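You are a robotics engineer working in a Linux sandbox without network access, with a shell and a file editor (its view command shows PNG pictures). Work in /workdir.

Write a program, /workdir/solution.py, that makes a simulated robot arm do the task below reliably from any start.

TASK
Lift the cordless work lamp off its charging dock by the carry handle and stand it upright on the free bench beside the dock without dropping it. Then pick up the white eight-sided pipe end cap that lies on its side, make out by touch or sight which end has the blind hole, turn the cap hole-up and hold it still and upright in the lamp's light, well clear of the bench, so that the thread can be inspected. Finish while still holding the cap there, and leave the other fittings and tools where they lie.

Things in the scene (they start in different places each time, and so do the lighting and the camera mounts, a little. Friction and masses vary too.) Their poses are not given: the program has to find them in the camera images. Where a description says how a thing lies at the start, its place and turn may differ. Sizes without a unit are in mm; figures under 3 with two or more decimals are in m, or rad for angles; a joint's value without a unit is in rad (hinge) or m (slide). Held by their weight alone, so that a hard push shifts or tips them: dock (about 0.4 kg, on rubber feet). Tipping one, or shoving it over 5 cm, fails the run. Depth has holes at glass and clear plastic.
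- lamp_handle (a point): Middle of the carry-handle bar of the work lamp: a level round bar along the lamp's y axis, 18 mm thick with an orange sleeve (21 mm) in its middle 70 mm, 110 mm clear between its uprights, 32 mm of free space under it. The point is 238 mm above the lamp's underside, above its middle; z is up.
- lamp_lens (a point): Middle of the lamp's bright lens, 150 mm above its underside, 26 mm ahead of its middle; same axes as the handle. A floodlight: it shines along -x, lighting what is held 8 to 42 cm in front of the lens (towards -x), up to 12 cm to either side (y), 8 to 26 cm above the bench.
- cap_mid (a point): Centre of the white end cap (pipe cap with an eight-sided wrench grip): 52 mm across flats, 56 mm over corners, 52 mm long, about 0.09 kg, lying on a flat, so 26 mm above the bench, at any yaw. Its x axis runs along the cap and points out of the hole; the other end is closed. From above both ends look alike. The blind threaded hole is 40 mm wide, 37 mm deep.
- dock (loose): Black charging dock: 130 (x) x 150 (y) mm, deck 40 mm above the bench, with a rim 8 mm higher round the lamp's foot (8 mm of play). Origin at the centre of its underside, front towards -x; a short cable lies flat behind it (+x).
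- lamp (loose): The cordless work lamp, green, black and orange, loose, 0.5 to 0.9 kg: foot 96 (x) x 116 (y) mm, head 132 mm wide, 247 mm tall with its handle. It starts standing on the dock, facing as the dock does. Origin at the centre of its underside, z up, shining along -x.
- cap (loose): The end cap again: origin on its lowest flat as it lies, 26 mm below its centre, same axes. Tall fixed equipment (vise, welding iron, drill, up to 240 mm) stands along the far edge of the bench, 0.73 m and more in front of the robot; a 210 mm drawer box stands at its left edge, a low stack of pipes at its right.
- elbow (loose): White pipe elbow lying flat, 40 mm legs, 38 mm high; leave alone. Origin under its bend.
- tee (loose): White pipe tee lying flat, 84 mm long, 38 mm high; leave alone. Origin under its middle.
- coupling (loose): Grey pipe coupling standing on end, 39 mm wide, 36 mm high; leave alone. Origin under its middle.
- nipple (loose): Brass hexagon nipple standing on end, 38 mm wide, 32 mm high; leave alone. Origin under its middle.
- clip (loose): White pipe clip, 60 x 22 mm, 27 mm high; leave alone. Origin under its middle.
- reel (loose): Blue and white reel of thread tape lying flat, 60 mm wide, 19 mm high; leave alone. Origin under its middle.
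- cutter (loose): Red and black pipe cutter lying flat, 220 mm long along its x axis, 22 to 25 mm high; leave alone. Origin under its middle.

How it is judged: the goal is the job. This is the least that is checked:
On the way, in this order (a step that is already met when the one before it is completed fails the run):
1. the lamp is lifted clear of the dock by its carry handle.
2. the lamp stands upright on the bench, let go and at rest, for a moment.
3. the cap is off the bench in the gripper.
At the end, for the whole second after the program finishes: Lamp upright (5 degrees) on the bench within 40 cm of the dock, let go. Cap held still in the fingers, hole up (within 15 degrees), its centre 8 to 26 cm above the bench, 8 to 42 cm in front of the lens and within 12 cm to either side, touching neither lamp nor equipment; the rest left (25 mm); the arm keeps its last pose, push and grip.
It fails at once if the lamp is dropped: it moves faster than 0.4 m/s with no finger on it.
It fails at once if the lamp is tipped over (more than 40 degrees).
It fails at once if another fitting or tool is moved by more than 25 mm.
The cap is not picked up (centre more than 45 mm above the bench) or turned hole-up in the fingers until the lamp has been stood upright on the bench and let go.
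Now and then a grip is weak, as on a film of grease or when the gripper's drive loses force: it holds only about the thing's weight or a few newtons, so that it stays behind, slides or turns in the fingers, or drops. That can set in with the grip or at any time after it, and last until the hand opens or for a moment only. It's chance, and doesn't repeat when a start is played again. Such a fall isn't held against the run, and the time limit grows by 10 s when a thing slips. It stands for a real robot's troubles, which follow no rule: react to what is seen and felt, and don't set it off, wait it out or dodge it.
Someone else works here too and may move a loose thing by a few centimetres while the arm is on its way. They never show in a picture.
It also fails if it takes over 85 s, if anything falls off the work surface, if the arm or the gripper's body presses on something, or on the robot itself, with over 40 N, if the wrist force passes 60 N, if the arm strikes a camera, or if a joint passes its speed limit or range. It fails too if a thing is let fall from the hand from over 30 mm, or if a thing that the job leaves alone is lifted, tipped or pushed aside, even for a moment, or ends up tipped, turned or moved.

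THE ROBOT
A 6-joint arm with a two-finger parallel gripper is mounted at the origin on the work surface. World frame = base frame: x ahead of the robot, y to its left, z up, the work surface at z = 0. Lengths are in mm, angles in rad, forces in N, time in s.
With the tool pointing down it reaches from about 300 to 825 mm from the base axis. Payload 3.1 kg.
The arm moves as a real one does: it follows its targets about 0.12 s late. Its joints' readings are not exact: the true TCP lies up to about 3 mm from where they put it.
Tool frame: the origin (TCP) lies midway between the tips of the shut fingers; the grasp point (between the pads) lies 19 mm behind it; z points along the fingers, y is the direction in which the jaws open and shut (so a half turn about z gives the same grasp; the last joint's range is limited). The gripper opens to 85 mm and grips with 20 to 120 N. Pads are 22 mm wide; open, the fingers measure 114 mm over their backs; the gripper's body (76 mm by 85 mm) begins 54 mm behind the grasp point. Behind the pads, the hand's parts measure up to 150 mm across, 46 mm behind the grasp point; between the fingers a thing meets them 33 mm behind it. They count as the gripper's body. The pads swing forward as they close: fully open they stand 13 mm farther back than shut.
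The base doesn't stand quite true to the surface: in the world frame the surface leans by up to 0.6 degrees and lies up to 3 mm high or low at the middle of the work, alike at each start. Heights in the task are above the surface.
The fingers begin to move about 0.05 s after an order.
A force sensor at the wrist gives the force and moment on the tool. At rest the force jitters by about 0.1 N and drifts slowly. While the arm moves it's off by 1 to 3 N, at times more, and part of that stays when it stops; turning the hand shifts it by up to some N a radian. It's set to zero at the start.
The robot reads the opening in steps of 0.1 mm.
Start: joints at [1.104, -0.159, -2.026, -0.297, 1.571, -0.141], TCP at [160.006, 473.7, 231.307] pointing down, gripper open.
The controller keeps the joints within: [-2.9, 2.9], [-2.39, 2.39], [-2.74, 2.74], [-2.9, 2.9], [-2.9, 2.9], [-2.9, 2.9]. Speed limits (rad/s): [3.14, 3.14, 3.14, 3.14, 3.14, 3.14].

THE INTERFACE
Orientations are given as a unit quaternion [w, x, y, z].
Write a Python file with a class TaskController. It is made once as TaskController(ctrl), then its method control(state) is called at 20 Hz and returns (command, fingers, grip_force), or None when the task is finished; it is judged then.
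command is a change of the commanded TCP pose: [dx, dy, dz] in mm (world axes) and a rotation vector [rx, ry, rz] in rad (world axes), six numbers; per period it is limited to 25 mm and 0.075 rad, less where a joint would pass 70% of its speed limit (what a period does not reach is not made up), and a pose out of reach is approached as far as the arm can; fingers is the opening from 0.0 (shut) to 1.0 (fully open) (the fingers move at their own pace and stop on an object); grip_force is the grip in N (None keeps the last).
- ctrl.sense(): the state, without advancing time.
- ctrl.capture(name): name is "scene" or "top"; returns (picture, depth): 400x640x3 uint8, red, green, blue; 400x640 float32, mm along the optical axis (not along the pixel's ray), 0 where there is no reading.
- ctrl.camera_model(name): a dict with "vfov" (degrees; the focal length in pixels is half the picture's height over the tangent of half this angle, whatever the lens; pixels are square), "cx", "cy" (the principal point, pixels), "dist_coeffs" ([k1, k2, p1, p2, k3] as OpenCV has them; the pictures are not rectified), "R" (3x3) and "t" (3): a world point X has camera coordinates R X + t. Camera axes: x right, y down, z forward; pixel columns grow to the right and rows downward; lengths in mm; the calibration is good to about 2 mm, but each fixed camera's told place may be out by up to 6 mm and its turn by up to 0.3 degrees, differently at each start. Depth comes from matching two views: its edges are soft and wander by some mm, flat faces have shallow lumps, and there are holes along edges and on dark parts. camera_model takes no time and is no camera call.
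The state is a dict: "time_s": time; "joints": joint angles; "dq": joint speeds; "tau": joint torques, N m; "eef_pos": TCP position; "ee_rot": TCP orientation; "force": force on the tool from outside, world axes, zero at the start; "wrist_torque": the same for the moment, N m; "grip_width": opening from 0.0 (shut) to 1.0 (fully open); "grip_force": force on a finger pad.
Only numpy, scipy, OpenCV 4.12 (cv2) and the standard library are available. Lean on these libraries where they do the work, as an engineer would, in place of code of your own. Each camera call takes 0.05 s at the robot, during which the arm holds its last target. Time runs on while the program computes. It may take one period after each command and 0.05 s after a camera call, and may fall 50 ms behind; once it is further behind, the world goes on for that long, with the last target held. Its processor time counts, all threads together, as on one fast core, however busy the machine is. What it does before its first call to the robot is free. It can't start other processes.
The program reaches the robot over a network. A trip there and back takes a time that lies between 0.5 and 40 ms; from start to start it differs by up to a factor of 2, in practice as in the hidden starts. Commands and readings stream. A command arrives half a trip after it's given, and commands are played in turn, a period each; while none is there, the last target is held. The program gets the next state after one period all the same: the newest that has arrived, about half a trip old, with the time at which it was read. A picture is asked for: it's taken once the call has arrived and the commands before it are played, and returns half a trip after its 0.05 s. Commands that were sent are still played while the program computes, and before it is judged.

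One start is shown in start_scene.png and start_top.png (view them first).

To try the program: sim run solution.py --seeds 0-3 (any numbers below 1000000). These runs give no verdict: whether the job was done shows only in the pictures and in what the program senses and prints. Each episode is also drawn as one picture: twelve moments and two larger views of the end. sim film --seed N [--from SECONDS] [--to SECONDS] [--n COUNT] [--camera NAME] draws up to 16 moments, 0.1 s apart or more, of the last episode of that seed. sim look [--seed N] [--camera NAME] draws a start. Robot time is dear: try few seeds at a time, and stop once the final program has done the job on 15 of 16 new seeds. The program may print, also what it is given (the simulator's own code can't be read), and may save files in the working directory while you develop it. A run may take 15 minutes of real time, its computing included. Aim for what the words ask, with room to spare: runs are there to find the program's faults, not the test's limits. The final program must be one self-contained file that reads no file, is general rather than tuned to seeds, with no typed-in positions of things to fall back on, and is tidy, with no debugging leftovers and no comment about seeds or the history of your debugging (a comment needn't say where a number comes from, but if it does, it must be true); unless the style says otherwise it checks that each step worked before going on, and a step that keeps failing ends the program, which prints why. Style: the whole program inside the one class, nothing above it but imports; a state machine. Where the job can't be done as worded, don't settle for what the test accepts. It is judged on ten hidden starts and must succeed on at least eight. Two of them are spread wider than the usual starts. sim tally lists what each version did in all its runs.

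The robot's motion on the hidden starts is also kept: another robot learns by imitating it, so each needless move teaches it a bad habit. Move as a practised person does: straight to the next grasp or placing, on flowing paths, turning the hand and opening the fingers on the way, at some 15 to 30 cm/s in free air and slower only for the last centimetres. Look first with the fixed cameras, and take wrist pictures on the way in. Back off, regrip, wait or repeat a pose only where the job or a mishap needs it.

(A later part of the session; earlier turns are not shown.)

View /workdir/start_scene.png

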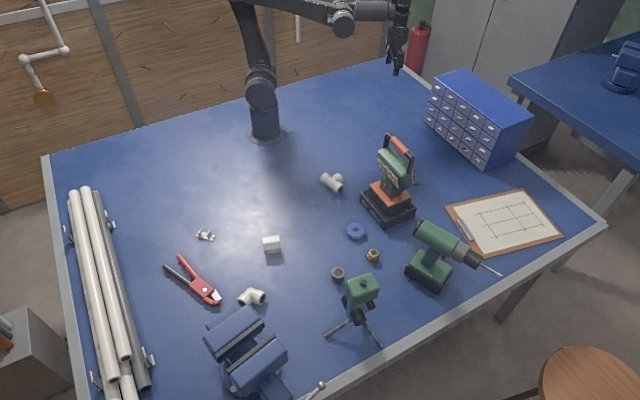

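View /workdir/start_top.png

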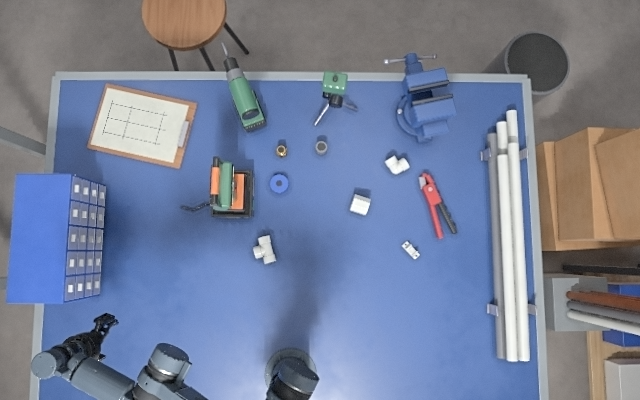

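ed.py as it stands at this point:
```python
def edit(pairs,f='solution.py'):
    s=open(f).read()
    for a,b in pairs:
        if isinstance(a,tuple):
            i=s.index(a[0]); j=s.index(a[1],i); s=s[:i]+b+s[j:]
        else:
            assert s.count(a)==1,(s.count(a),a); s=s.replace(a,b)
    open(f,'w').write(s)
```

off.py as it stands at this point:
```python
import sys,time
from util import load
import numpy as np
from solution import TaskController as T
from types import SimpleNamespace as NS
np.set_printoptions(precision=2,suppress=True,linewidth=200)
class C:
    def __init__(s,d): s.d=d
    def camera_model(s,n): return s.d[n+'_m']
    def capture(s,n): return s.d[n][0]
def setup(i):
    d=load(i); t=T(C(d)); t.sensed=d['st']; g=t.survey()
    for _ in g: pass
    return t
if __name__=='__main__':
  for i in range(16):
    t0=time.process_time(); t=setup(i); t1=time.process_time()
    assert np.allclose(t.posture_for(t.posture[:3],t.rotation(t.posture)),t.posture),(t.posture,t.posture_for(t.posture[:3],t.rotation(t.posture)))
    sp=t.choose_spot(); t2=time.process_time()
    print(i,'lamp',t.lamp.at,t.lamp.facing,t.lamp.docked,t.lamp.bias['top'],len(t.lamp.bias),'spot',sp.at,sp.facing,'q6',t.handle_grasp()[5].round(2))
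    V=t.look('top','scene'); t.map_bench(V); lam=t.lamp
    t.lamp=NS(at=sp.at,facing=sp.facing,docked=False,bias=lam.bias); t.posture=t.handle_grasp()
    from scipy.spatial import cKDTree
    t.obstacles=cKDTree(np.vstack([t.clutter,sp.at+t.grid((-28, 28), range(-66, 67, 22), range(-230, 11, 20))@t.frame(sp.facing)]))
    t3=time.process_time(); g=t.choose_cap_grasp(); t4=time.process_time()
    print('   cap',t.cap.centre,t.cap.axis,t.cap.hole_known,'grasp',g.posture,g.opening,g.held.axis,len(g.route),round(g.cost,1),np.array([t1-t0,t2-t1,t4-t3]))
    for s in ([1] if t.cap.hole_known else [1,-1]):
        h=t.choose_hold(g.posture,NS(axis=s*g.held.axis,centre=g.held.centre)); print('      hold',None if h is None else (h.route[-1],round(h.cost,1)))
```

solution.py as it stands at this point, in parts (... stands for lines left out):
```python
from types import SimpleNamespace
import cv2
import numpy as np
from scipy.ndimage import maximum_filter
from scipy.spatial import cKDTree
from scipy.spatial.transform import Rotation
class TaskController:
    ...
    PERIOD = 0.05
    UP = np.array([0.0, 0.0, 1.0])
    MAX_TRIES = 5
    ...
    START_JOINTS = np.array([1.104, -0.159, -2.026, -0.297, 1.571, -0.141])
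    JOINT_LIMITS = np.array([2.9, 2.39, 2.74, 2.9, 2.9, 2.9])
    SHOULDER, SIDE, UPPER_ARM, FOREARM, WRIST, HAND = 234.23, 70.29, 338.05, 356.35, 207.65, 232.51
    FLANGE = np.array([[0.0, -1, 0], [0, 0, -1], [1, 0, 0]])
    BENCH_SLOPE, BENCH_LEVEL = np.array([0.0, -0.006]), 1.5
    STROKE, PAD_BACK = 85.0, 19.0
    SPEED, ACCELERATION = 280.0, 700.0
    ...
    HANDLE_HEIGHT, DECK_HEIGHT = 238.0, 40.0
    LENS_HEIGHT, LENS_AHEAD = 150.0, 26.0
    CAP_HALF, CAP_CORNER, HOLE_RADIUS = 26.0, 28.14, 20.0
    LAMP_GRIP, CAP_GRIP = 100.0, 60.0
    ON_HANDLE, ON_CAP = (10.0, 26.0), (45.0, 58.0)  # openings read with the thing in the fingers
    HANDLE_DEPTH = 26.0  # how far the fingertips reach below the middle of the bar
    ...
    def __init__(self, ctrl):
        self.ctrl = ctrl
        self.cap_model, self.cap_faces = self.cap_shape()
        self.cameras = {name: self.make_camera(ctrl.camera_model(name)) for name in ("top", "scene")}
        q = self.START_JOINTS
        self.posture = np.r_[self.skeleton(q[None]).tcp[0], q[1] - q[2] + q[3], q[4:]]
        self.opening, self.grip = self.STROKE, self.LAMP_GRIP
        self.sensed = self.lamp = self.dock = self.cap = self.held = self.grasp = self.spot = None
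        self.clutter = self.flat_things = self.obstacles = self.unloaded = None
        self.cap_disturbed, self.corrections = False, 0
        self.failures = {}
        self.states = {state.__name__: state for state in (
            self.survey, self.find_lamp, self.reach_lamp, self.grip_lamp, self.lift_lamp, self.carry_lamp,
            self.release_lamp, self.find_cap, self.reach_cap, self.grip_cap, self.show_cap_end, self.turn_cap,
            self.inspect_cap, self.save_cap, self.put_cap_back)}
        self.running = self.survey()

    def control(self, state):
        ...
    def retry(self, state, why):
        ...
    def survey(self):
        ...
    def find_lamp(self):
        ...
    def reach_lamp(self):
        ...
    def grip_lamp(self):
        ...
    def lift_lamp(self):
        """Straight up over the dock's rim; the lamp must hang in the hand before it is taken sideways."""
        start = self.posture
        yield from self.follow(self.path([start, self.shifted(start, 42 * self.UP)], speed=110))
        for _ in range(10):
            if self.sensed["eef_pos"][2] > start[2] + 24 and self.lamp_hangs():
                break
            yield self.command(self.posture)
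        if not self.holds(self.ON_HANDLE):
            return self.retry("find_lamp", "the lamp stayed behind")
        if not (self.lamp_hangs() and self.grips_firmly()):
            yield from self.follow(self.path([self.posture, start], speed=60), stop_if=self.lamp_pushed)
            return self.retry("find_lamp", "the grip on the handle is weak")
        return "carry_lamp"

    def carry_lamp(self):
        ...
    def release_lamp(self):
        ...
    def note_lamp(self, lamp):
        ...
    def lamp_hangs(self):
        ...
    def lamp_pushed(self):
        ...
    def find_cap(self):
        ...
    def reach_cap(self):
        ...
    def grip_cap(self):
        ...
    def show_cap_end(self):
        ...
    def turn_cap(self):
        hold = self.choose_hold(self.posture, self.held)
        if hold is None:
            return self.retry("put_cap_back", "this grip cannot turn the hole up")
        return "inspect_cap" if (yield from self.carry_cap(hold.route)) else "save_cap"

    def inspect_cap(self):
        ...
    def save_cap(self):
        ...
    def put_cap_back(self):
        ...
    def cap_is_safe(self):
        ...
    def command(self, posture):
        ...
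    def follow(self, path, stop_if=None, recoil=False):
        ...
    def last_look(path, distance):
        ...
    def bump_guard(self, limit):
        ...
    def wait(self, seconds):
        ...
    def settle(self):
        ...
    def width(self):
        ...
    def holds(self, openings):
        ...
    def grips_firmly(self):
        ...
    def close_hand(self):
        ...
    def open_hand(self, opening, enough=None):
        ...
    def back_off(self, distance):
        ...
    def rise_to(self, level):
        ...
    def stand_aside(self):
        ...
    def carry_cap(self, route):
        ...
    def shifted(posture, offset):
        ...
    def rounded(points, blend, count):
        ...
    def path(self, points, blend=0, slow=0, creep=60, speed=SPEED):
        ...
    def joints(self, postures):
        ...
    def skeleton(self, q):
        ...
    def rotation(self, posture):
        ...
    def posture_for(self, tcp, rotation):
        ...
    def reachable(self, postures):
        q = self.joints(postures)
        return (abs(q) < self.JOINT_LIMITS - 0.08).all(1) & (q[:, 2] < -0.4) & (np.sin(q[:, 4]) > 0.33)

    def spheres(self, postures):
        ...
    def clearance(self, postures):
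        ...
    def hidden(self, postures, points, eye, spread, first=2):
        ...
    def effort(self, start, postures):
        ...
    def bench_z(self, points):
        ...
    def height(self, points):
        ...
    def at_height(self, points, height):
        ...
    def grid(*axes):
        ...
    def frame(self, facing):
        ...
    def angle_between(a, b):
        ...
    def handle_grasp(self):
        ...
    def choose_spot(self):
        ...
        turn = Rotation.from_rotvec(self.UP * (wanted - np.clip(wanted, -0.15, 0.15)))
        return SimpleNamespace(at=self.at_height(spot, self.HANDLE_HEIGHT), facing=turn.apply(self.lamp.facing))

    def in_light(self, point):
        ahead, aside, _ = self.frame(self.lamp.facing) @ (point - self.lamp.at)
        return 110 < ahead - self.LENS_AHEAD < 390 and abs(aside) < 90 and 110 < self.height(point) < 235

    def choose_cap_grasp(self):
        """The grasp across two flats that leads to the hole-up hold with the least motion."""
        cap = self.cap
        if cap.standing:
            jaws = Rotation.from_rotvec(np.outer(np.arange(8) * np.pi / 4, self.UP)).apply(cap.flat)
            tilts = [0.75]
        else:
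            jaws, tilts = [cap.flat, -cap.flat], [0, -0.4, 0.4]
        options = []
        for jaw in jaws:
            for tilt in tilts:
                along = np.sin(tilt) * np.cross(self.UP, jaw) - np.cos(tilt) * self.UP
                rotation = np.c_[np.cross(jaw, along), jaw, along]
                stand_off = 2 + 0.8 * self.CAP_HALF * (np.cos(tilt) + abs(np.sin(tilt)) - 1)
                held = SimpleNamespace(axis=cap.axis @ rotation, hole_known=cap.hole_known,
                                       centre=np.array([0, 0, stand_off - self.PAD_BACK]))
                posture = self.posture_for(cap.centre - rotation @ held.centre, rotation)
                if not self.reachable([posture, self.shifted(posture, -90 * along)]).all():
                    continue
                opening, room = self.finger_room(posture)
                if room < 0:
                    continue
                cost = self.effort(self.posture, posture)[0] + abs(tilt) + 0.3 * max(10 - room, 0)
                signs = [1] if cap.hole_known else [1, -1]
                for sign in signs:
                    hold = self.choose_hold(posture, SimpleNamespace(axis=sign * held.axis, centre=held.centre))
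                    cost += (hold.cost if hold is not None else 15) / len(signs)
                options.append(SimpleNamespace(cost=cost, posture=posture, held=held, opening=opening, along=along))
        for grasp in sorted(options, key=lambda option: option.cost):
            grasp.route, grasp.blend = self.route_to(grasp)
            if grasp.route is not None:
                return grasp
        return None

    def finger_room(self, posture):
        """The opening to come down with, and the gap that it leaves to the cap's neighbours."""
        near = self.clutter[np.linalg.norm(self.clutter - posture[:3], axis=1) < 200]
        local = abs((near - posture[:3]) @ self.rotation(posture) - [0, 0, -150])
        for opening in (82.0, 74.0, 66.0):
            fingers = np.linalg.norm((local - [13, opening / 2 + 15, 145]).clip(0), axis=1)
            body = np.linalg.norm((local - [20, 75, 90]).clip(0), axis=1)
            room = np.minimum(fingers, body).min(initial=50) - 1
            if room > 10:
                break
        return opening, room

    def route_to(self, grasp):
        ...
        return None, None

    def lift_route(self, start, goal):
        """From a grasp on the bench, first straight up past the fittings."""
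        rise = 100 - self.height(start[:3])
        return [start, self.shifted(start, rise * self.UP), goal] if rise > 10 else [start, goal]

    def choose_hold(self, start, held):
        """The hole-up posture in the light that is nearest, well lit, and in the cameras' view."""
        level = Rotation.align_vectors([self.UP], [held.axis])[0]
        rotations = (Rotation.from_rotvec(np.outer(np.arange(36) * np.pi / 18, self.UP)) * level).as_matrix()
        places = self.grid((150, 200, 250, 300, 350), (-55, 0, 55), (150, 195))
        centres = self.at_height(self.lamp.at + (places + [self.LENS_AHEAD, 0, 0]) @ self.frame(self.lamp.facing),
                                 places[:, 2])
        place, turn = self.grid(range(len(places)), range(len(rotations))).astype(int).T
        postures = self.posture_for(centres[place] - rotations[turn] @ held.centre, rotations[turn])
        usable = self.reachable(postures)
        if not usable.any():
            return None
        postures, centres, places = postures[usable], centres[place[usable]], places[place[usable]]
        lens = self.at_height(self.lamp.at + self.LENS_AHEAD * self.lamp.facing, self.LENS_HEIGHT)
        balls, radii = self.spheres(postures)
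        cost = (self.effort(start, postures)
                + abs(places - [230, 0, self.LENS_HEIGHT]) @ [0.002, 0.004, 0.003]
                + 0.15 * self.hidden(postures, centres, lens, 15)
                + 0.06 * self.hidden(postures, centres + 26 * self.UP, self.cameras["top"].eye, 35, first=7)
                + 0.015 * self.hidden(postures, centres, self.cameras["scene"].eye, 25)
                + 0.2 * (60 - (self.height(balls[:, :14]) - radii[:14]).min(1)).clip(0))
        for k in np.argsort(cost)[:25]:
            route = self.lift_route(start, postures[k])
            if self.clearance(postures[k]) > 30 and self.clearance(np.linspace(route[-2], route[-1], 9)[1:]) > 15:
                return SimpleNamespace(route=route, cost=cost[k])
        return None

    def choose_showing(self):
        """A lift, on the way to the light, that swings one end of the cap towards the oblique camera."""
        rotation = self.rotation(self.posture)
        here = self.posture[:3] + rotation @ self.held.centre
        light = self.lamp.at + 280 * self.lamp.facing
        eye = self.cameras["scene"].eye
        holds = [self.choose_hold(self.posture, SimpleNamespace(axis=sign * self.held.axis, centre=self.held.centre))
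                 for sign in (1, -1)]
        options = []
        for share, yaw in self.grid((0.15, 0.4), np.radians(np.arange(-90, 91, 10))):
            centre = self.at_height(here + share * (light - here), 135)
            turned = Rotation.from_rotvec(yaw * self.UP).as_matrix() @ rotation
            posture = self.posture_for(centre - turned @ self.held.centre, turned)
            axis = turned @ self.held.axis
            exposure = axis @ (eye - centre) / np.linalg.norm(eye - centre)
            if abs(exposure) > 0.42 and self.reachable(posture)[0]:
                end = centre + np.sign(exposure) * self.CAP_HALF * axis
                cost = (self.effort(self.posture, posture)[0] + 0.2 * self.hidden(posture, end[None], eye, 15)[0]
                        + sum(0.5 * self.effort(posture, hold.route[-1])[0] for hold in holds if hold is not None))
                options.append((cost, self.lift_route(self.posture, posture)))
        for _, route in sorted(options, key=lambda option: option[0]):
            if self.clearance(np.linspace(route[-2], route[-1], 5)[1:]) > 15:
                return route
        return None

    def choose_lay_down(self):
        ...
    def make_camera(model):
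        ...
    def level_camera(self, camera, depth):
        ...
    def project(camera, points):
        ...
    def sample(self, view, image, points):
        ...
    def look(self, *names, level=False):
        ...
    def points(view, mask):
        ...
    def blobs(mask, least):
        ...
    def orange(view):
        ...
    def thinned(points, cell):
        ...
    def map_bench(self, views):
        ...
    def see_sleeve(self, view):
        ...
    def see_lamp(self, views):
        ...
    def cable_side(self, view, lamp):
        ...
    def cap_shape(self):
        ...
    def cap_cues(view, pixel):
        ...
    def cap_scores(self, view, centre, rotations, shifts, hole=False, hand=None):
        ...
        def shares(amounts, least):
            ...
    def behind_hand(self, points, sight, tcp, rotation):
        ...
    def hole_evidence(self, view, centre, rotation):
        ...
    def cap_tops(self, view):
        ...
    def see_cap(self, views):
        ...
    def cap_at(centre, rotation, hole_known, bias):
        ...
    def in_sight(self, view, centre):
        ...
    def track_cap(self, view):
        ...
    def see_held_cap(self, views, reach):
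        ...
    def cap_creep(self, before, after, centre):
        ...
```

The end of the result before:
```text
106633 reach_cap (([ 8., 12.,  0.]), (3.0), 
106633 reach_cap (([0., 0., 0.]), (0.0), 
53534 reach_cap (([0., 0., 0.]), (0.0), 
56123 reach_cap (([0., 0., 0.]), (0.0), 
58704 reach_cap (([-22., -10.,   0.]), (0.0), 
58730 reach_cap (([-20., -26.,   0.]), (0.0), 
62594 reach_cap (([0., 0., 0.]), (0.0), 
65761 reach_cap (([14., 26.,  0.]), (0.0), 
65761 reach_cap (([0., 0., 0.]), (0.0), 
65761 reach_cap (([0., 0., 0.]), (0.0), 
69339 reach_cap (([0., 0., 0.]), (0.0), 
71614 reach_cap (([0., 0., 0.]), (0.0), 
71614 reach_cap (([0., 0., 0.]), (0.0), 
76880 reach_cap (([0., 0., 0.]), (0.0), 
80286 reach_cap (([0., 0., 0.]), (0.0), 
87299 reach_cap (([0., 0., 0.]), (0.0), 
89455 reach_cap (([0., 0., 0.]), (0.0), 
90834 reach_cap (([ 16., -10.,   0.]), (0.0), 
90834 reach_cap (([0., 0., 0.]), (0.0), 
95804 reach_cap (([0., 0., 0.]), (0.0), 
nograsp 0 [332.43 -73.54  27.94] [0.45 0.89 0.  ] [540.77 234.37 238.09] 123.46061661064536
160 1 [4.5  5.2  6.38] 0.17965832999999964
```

```bash
cd /workdir; cat > near.py <<'E'
from off import *
from scipy.spatial import cKDTree
from scipy.spatial.transform import Rotation as R
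t=setup(1); cl=t.clutter[t.clutter[:,0]>720]; t.clutter=cl
t.lamp=NS(at=np.array([450,250,238.]),facing=np.array([0,-1.,0]),docked=False,bias={}); t.posture=t.handle_grasp()
t.obstacles=cKDTree(np.vstack([cl,t.lamp.at+t.grid((-28, 28), range(-66, 67, 22), range(-230, 11, 20))@t.frame(t.lamp.facing)]))
for r in (290,310,330,350,370,400):
    o=[]
    for y in range(0,360,30):
        c=t.at_height(np.array([r,-70.,0]),26); t.cap=t.cap_at(c,R.from_euler('z',y,degrees=True).as_matrix(),True,{})
        g=t.choose_cap_grasp(); o.append('  - ' if g is None else '%4.1f'%g.cost)
    w=np.r_[c[:2],10,np.pi/2,np.pi/2,0]; ce,ra=t.spheres(w); it=np.linalg.norm(ce[:, :7, None] - ce[:, None, 14:], axis=-1) - ra[:7, None] - ra[14:]
    print(r,*o,t.joints(w)[0],t.clearance(w),it.min(),t.joints(t.shifted(w,100*t.UP))[0])
E
python3 near.py
```

```text
290  3.7  3.8   -    -   4.9  4.8  4.9  5.2   -    -   3.8  3.7 [-0.47 -0.21 -2.91 -1.13  1.57  0.  ] -inf 179.1387637869758 [-0.47 -0.86 -2.75 -0.32  1.57  0.  ]
310  3.7  3.7   -    -   4.8  4.8  4.9  5.1   -    -   3.8  3.7 [-0.45 -0.11 -2.85 -1.17  1.57  0.  ] -inf 181.8235331868741 [-0.45 -0.72 -2.71 -0.42  1.57  0.  ]
330  3.6  3.7   -    -   4.8  4.7  4.8  5.1   -    -   3.8  3.6 [-0.42 -0.04 -2.79 -1.18  1.57  0.  ] -inf 181.1666354501249 [-0.42 -0.6  -2.67 -0.5   1.57  0.  ]
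350  3.6  3.6  3.7  5.0  4.7  4.7  4.8  5.0  5.4  4.0  3.7  3.6 [-0.4   0.02 -2.73 -1.18  1.57  0.  ] -inf 181.09713234691452 [-0.4  -0.49 -2.62 -0.56  1.57  0.  ]
370  3.6  3.6  3.7  4.9  4.7  4.7  4.8  5.0  5.4  4.0  3.7  3.6 [-0.37  0.07 -2.67 -1.18  1.57  0.  ] -inf 181.4034209231894 [-0.37 -0.39 -2.57 -0.61  1.57  0.  ]
400  3.5  3.6  3.7  3.3  3.1  3.0  3.1  3.3  3.7  3.9  3.6  3.6 [-0.35  0.15 -2.58 -1.16  1.57  0.  ] 47.83175457757821 182.31038737575744 [-0.35 -0.27 -2.5  -0.66  1.57  0.  ]
```

```bash
cd /workdir; cat > e7.py <<'E'
from ed import edit
edit([
(("    def choose_cap_grasp","    def finger_room"),'''    def choose_cap_grasp(self):
        """The grasp across two flats that leads to the hole-up hold with the least motion."""
        cap = self.cap
        if cap.standing:
            jaws = Rotation.from_rotvec(np.outer(np.arange(8) * np.pi / 4, self.UP)).apply(cap.flat)
            tilts = [0.75]
        else:
            jaws, tilts = [cap.flat, -cap.flat], [0, -0.4, 0.4]
        for leans in ([0], [-0.2, 0.2]):  # near the base the elbow's limit may call for a sideways lean
            options = [self.cap_grasp(jaw, tilt, lean) for jaw in jaws for tilt in tilts for lean in leans]
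            for grasp in sorted(filter(None, options), key=lambda option: option.cost):
                grasp.route, grasp.blend = self.route_to(grasp)
                if grasp.route is not None:
                    return grasp
        return None

    def cap_grasp(self, jaw, tilt, lean):
        """A grasp tilted about the jaws' direction, and its cost; None if it is out of reach or has no room."""
        cap = self.cap
        ahead = np.cross(self.UP, jaw)
        along = np.sin(tilt) * ahead - np.cos(tilt) * self.UP
        rotation = np.c_[np.cross(jaw, along), jaw, along]
        stand_off = 2 + 0.8 * self.CAP_HALF * (np.cos(tilt) + abs(np.sin(tilt)) - 1) + 15 * abs(lean)
        held = SimpleNamespace(axis=cap.axis @ rotation, hole_known=cap.hole_known,
                               centre=np.array([0, 0, stand_off - self.PAD_BACK]))
        rotation = Rotation.from_rotvec(lean * ahead).as_matrix() @ rotation
        posture = self.posture_for(cap.centre - rotation @ held.centre, rotation)
        if not self.reachable([posture, self.shifted(posture, -100 * rotation[:, 2])]).all():
            return None
        opening, room = self.finger_room(posture)
        if room < 0:
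            return None
        holds = [self.choose_hold(posture, sign * held.axis, held.centre)
                 for sign in ([1] if cap.hole_known else [1, -1])]
        cost = (self.effort(self.posture, posture)[0] + abs(tilt) + 0.3 * max(10 - room, 0)
                + np.mean([hold.cost if hold else 15 for hold in holds]))
        return SimpleNamespace(cost=cost, posture=posture, held=held, opening=opening, along=rotation[:, 2])

'''),
("def choose_hold(self, start, held):","def choose_hold(self, start, axis, centre):"),
("""in the cameras' view.\"\"\"
        level = Rotation.align_vectors([self.UP], [held.axis])[0]""","""in the cameras' view.

        `axis` and `centre` are the cap's, in the tool frame.
        \"\"\"
        level = Rotation.align_vectors([self.UP], [axis])[0]"""),
("rotations[turn] @ held.centre, rotations[turn])\n        usable","rotations[turn] @ centre, rotations[turn])\n        usable"),
("self.choose_hold(self.posture, self.held)","self.choose_hold(self.posture, self.held.axis, self.held.centre)"),
("""self.choose_hold(self.posture, SimpleNamespace(axis=sign * self.held.axis, centre=self.held.centre))
                 for sign in (1, -1)]""","self.choose_hold(self.posture, sign * self.held.axis, self.held.centre) for sign in (1, -1)]"),
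("self.JOINT_LIMITS - 0.08","self.JOINT_LIMITS - 0.06"),
])
E
python3 e7.py; python3 near.py | cut -c1-65; sed -i 's/NS(axis=s\*g.held.axis,centre=g.held.centre)/s*g.held.axis,g.held.centre/' wide.py off.py
cat > fault.py <<'E'

_Dev = TaskController
class TaskController(_Dev):
    _n=0; _done=False
    F={'56123':'dropcap','62594':'tilt','87299':'flip','95804':'droplamp','53534':'stay','89455':'weak'}
    def control(s, st):
        f=s.F.get(s._id); n=s.running.__name__
        if f=='weak' and n=='turn_cap' and not s._done:
            s._n+=1
            if s._n>35: st=dict(st,grip_force=1.); s._done=True
        if n=='grip_cap' and not s._done and f in('tilt','flip'):
            s._done=True; h=s.grasp.held
            h.axis=-h.axis if f=='flip' else Rotation.from_euler('y',0.35).apply(h.axis)
        r=_Dev.control(s,st)
        w={'dropcap':('turn_cap',22),'droplamp':('carry_lamp',18),'stay':('lift_lamp',0)}.get(f)
        if w and r is not None and not s._done and (n==w[0] or s._n>w[1]):
            s._n+=1
            if s._n>w[1]: r=(r[0],min(1,st['grip_width']+.3),r[2])
            if s._n>w[1]+(8 if f=='stay' else 3): s._done=True
        return r
E
cat solution.py devhead.py fault.py > devf.py; sim run devf.py --seeds 1,4,6,10,11,14 | tee -a faults.txt
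```

```text
290  3.7  3.8  3.8  5.3  4.9  4.8  4.9  5.2  5.7  5.0  3.8  3.7 [
310  3.7  3.7  3.7  5.3  4.8  4.8  4.9  5.1  5.7  4.9  3.8  3.7 [
330  3.6  3.7  3.8  5.0  4.8  4.7  4.8  5.1  5.5  4.0  3.8  3.6 [
350  3.6  3.6  3.7  5.0  4.7  4.7  4.8  5.0  5.4  4.0  3.7  3.6 [
370  3.6  3.6  3.7  3.3  3.1  3.0  3.1  3.4  3.7  4.0  3.7  3.6 [
400  3.5  3.6  3.7  3.3  3.1  3.0  3.1  3.3  3.7  3.8  3.6  3.6 [
seed 1: ran (20.4 s, 0.26 s of it while the program computed)
  peaks (forces smoothed over 0.04 s; joint_speed as a share of its limit): {'wrist_N': 13.62, 'joint_speed': 0.53}
  printed:
    id 56123
      0.03 survey w 85.0 g 0 [ 0.06 -0.08  0.08]
      0.08 reach_lamp w 85.0 g 0 [-0.02  0.07 -0.04] [535.41 352.64 277.4 ] [ 0.38 -0.92  0.  ] [365.41 292.64 237.74]
      2.93 grip_lamp w 70.0 g 0 [-0.48 -0.01  0.45]
      3.63 lift_lamp w 15.6 g 97 [-1.88 -1.2   1.68]
      4.18 carry_lamp w 15.6 g 98 [ 0.11  0.02 -6.73]
      6.28 release_lamp w 15.6 g 100 [-5.82 -0.7  11.8 ]
      6.58 reach_cap w 31.3 g 0 [-0.22 -0.03  1.42] [ 414.09 -204.16   28.72] [0.84 0.54 0.  ] True [ 410.64 -206.4    19.01    1.79    1.23   -0.99] 82.0
      10.27 grip_cap w 82.0 g 0 [ 0.53 -0.39  0.71]
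      10.82 turn_cap w 50.6 g 64 [-0.53 -0.29  1.94] [ 0.92 -0.   -0.39] [  0.     0.   -10.54]
    12.1 s: the grip on the cap is weak; going on with put_cap_back.
      12.07 put_cap_back w 51.9 g 3 [ 0.46  0.53 -1.77] [ 0.92 -0.   -0.39] [  0.     0.   -10.54]
      12.12 save_cap w 58.7 g 1 [ 2.    0.35 -2.74]
    12.9 s: the cap slipped out; going on with find_cap.
      12.87 reach_cap w 85.0 g 0 [-0.06 -0.1  -0.09] [ 319.24 -171.18   28.59] [-0.78 -0.63 -0.  ] True [ 316.05 -173.77   18.88    1.74    1.21   -1.12] 82.0
      14.93 grip_cap w 82.0 g 0 [ 0.02 -0.37 -0.08]
      15.53 turn_cap w 50.9 g 62 [-1.4   1.3   7.12] [-0.92 -0.    0.39] [  0.     0.   -10.54]
      18.52 inspect_cap w 50.9 g 62 [-0.4  -0.02 -1.03]
    Done: the cap is held hole-up in the lamp's light, about 0 degrees off upright.
      held [-0.92 -0.    0.39] [  0.     0.   -10.54] [409.92  29.94 200.48   3.66   2.24  -0.34]
seed 4: ran (16.16 s, 0.05 s of it while the program computed)
  peaks (forces smoothed over 0.04 s; joint_speed as a share of its limit): {'wrist_N': 13.02, 'joint_speed': 0.38}
  printed:
    id 62594
      0.00 survey w 85.0 g 0 [0. 0. 0.]
      0.03 reach_lamp w 85.0 g 0 [ 0.11 -0.    0.03] [527.48 344.43 277.44] [-0.39 -0.92  0.  ] [467.48 184.43 238.39]
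      2.87 grip_lamp w 70.0 g 0 [ 0.05  0.3  -0.46]
      3.57 lift_lamp w 15.6 g 97 [1.78 1.18 0.58]
      4.12 carry_lamp w 15.6 g 98 [ 0.69  0.81 -7.91]
      6.02 release_lamp w 15.3 g 100 [-2.47  1.72 11.5 ]
      6.37 reach_cap w 37.2 g 0 [-0.01  0.39  0.91] [ 497.27 -180.56   28.59] [ 0.87 -0.5  -0.  ] True [ 493.72 -178.51   18.88    1.97    1.58    0.03] 82.0
      9.75 grip_cap w 82.0 g 0 [0.29 0.24 0.65]
      10.30 turn_cap w 50.6 g 64 [-0.12  0.22  0.06] [ 0.73  0.   -0.68] [  0.     0.   -10.54]
      12.80 inspect_cap w 50.6 g 63 [ 0.44  0.51 -1.09]
    13.0 s: the cap turned in the fingers; going on with turn_cap.
      13.03 turn_cap w 50.6 g 63 [ 0.47  0.41 -0.86] [ 0.95  0.   -0.33] [  1.5    0.   -10.54]
      14.23 inspect_cap w 50.6 g 63 [ 0.24  0.32 -0.98]
    Done: the cap is held hole-up in the lamp's light, about 0 degrees off upright.
      held [ 0.95  0.   -0.33] [  1.5    0.   -10.54] [356.02  31.14 191.41   2.01   0.37   2.03]
seed 6: ran (29.42 s, 0.15 s of it while the program computed)
  peaks (forces smoothed over 0.04 s; joint_speed as a share of its limit): {'wrist_N': 19.46, 'joint_speed': 0.53}
  printed:
    id 87299
      0.00 survey w 85.0 g 0 [0. 0. 0.]
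      0.03 reach_lamp w 85.0 g 0 [ 0.06 -0.03  0.08] [526.43 377.52 277.23] [-0.13 -0.99  0.  ] [506.43 207.52 238.25]
      2.82 grip_lamp w 70.0 g 0 [ 0.02 -0.72  0.61]
      3.52 lift_lamp w 15.6 g 97 [1.04 0.17 0.3 ]
      4.07 carry_lamp w 15.6 g 97 [ 0.04 -0.42 -4.95]
      6.07 release_lamp w 15.6 g 99 [-1.7  -1.38  5.11]
      6.37 reach_cap w 30.1 g 0 [-0.18 -0.4  -0.24] [ 486.2  -145.06   28.37] [-0.87  0.5   0.  ] True [ 486.2  -145.06   11.37    1.57    1.57    0.09] 82.0
      9.68 grip_cap w 82.0 g 0 [ 0.08 -0.25  0.02]
    10.3 s: this grip cannot turn the hole up; going on with put_cap_back.
      10.28 put_cap_back w 50.7 g 65 [ 0.38 -0.83  0.21] [ 1.  0. -0.] [  0.   0. -17.]
      14.32 find_cap w 75.9 g 0 [ 0.   -0.07  0.12]
    15.5 s: the cap is not to be seen; going on with find_cap.
      15.46 reach_cap w 75.9 g 0 [-0.1  -0.33  0.12] [ 487.  -146.6   28.4] [-0.89  0.45  0.  ] True [ 487.   -146.6    11.4     1.57    1.57    0.04] 82.0
      17.12 grip_cap w 82.0 g 0 [ 0.26 -0.34  0.59]
      17.72 turn_cap w 50.7 g 65 [ 0.61 -0.79  0.13] [-1. -0.  0.] [  0.   0. -17.]
    19.0 s: the grip on the cap is weak; going on with put_cap_back.
      19.02 put_cap_back w 51.5 g 14 [-0.58  0.12 -0.5 ] [-1. -0.  0.] [  0.   0. -17.]
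      23.07 reach_cap w 75.9 g 0 [-0.   -0.37  0.12] [463.18 -95.62  28.11] [-0.97  0.26  0.  ] True [463.18 -95.62  11.11   1.57   1.57  -0.09] 82.0
      24.36 grip_cap w 82.0 g 0 [ 0.47 -0.12  0.45]
      24.96 turn_cap w 50.7 g 66 [ 0.82 -0.61  0.56] [-1. -0.  0.] [  0.   0. -17.]
      27.51 inspect_cap w 50.7 g 66 [-0.25  0.17 -1.42]
    Done: the cap is held hole-up in the lamp's light, about 0 degrees off upright.
      held [-1. -0.  0.] [  0.   0. -17.] [452.27 -52.05 151.89   3.14   1.97  -0.  ]
seed 10: ran (14.42 s)
  peaks (forces smoothed over 0.04 s; joint_speed as a share of its limit): {'wrist_N': 9.69, 'joint_speed': 0.21}
  printed:
    id 95804
      0.00 survey w 85.0 g 0 [0. 0. 0.]
      0.03 reach_lamp w 85.0 g 0 [ 0.11  0.06 -0.03] [644.02 171.18 278.5 ] [-0.3  -0.96  0.  ] [474.02 231.18 238.11]
      3.42 grip_lamp w 70.0 g 0 [-0.01  0.39 -0.03]
      4.12 lift_lamp w 15.6 g 97 [1.63 0.35 0.37]
    5.2 s: the lamp stayed behind; going on with find_lamp.
      5.17 find_lamp w 0.0 g 0 [ 0.09 -0.03 -0.14]
      6.62 reach_lamp w 85.0 g 0 [0.33 0.17 0.15] [643.98 171.23 278.49] [-0.34 -0.94  0.  ] [473.98 231.23 238.11]
      7.84 grip_lamp w 70.0 g 0 [ 0.55 -0.27  0.34]
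      8.54 lift_lamp w 15.6 g 97 [0.12 0.09 2.  ]
      9.09 carry_lamp w 15.6 g 97 [ 0.91  0.37 -6.46]
      10.34 release_lamp w 43.5 g 0 [-4.94 11.81 -4.35]
    10.4 s: the lamp slipped out; going on with find_lamp.
      10.44 find_lamp w 29.7 g 0 [ 1.53 -1.32  0.14]
    11.9 s: the lamp is not seen standing upright; going on with find_lamp.
    12.2 s: the lamp is not seen standing upright; going on with find_lamp.
    12.4 s: the lamp is not seen standing upright; going on with find_lamp.
    12.7 s: the lamp is not seen standing upright; going on with find_lamp.
    Giving up: the lamp is not seen standing upright.
seed 11: ran (20.97 s)
  peaks (forces smoothed over 0.04 s; joint_speed as a share of its limit): {'wrist_N': 12.16, 'joint_speed': 0.4}
  printed:
    id 53534
      0.00 survey w 85.0 g 0 [0. 0. 0.]
      0.03 reach_lamp w 85.0 g 0 [ 0.12 -0.   -0.04] [502.77 166.14 278.51] [-0.43 -0.9   0.  ] [342.77 256.14 237.96]
      3.09 grip_lamp w 70.0 g 0 [ 0.17 -0.42  0.61]
      3.79 lift_lamp w 15.6 g 97 [1.96 0.94 1.64]
    5.1 s: the grip on the handle is weak; going on with find_lamp.
      5.09 find_lamp w 0.0 g 0 [-0.69 -0.01  1.1 ]
      6.79 reach_lamp w 85.0 g 0 [-0.08  0.07 -0.26] [502.22 165.88 278.51] [-0.44 -0.9   0.  ] [342.22 255.88 237.96]
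      8.02 grip_lamp w 70.0 g 0 [-0.4   0.26 -0.03]
      8.72 lift_lamp w 15.6 g 97 [1.32 0.99 1.23]
      9.27 carry_lamp w 15.6 g 97 [-0.07 -0.59 -7.05]
      11.42 release_lamp w 15.6 g 99 [-4.01  0.02 11.44]
      11.72 reach_cap w 31.3 g 0 [ 0.24 -0.33  1.33] [ 493.52 -275.04   29.12] [ 0.87 -0.5  -0.  ] True [ 489.96 -272.99   19.41    1.97    1.53   -0.09] 82.0
      15.68 grip_cap w 82.0 g 0 [0.12 0.36 0.33]
      16.23 turn_cap w 50.6 g 64 [ 2.11 -1.3   1.37] [ 0.92  0.   -0.39] [  0.     0.   -10.54]
      19.07 inspect_cap w 50.6 g 64 [-0.23 -0.17 -1.12]
    Done: the cap is held hole-up in the lamp's light, about 0 degrees off upright.
      held [ 0.92  0.   -0.39] [  0.     0.   -10.54] [320.44 -10.42 147.51   2.38   2.54  -2.48]
seed 14: ran (23.14 s, 0.06 s of it while the program computed)
  peaks (forces smoothed over 0.04 s; joint_speed as a share of its limit): {'wrist_N': 30.8, 'joint_speed': 0.53}
  printed:
    id 89455
      0.00 survey w 85.0 g 0 [0. 0. 0.]
      0.03 reach_lamp w 85.0 g 0 [ 0.09 -0.   -0.01] [533.43 362.56 277.32] [ 0.33 -0.94  0.  ] [593.43 202.56 238.28]
      2.83 grip_lamp w 70.0 g 0 [-0.39  0.28  0.26]
      3.53 lift_lamp w 15.6 g 97 [0.39 0.51 1.13]
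      4.08 carry_lamp w 15.6 g 98 [ 0.87  0.13 -4.57]
      6.13 release_lamp w 15.6 g 99 [-3.29 -0.96  7.77]
      6.43 reach_cap w 31.3 g 0 [0.18 0.34 0.18] [ 457.4  -193.79   28.64] [-0.93 -0.36 -0.  ] True [ 457.4  -193.79   11.64    1.57    1.57   -0.91] 82.0
      9.89 grip_cap w 82.0 g 0 [-0.46  0.23 -0.98]
      10.49 turn_cap w 50.7 g 65 [ 0.64 -0.72 -0.23] [-1.  0.  0.] [  0.   0. -17.]
    12.3 s: the grip on the cap is weak; going on with put_cap_back.
      12.29 put_cap_back w 50.7 g 1 [ 0.72  0.26 -0.72] [-1.  0.  0.] [  0.   0. -17.]
      16.79 reach_cap w 75.9 g 0 [-0.05  0.18 -0.01] [483.5  -66.66  27.96] [-1.    0.05  0.  ] True [483.5  -66.66  10.96   1.57   1.57  -0.23] 82.0
      18.06 grip_cap w 82.0 g 0 [ 0.7  -0.38  0.04]
      18.66 turn_cap w 50.7 g 66 [ 1.15 -0.31  1.38] [-1. -0.  0.] [  0.   0. -17.]
      21.26 inspect_cap w 50.7 g 66 [-0.23  0.15 -1.17]
    Done: the cap is held hole-up in the lamp's light, about 0 degrees off upright.
      held [-1. -0.  0.] [  0.   0. -17.] [484.35 -42.37 151.83   3.14   2.    -0.  ]
seed 1 drawn, picture: /workdir/pics/film_38_1.png
seed 4 drawn, picture: /workdir/pics/film_38_4.png
seed 6 drawn, picture: /workdir/pics/film_38_6.png
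seed 10 drawn, picture: /workdir/pics/film_38_10.png
seed 11 drawn, picture: /workdir/pics/film_38_11.png
seed 14 drawn, picture: /workdir/pics/film_38_14.png
6 run
```

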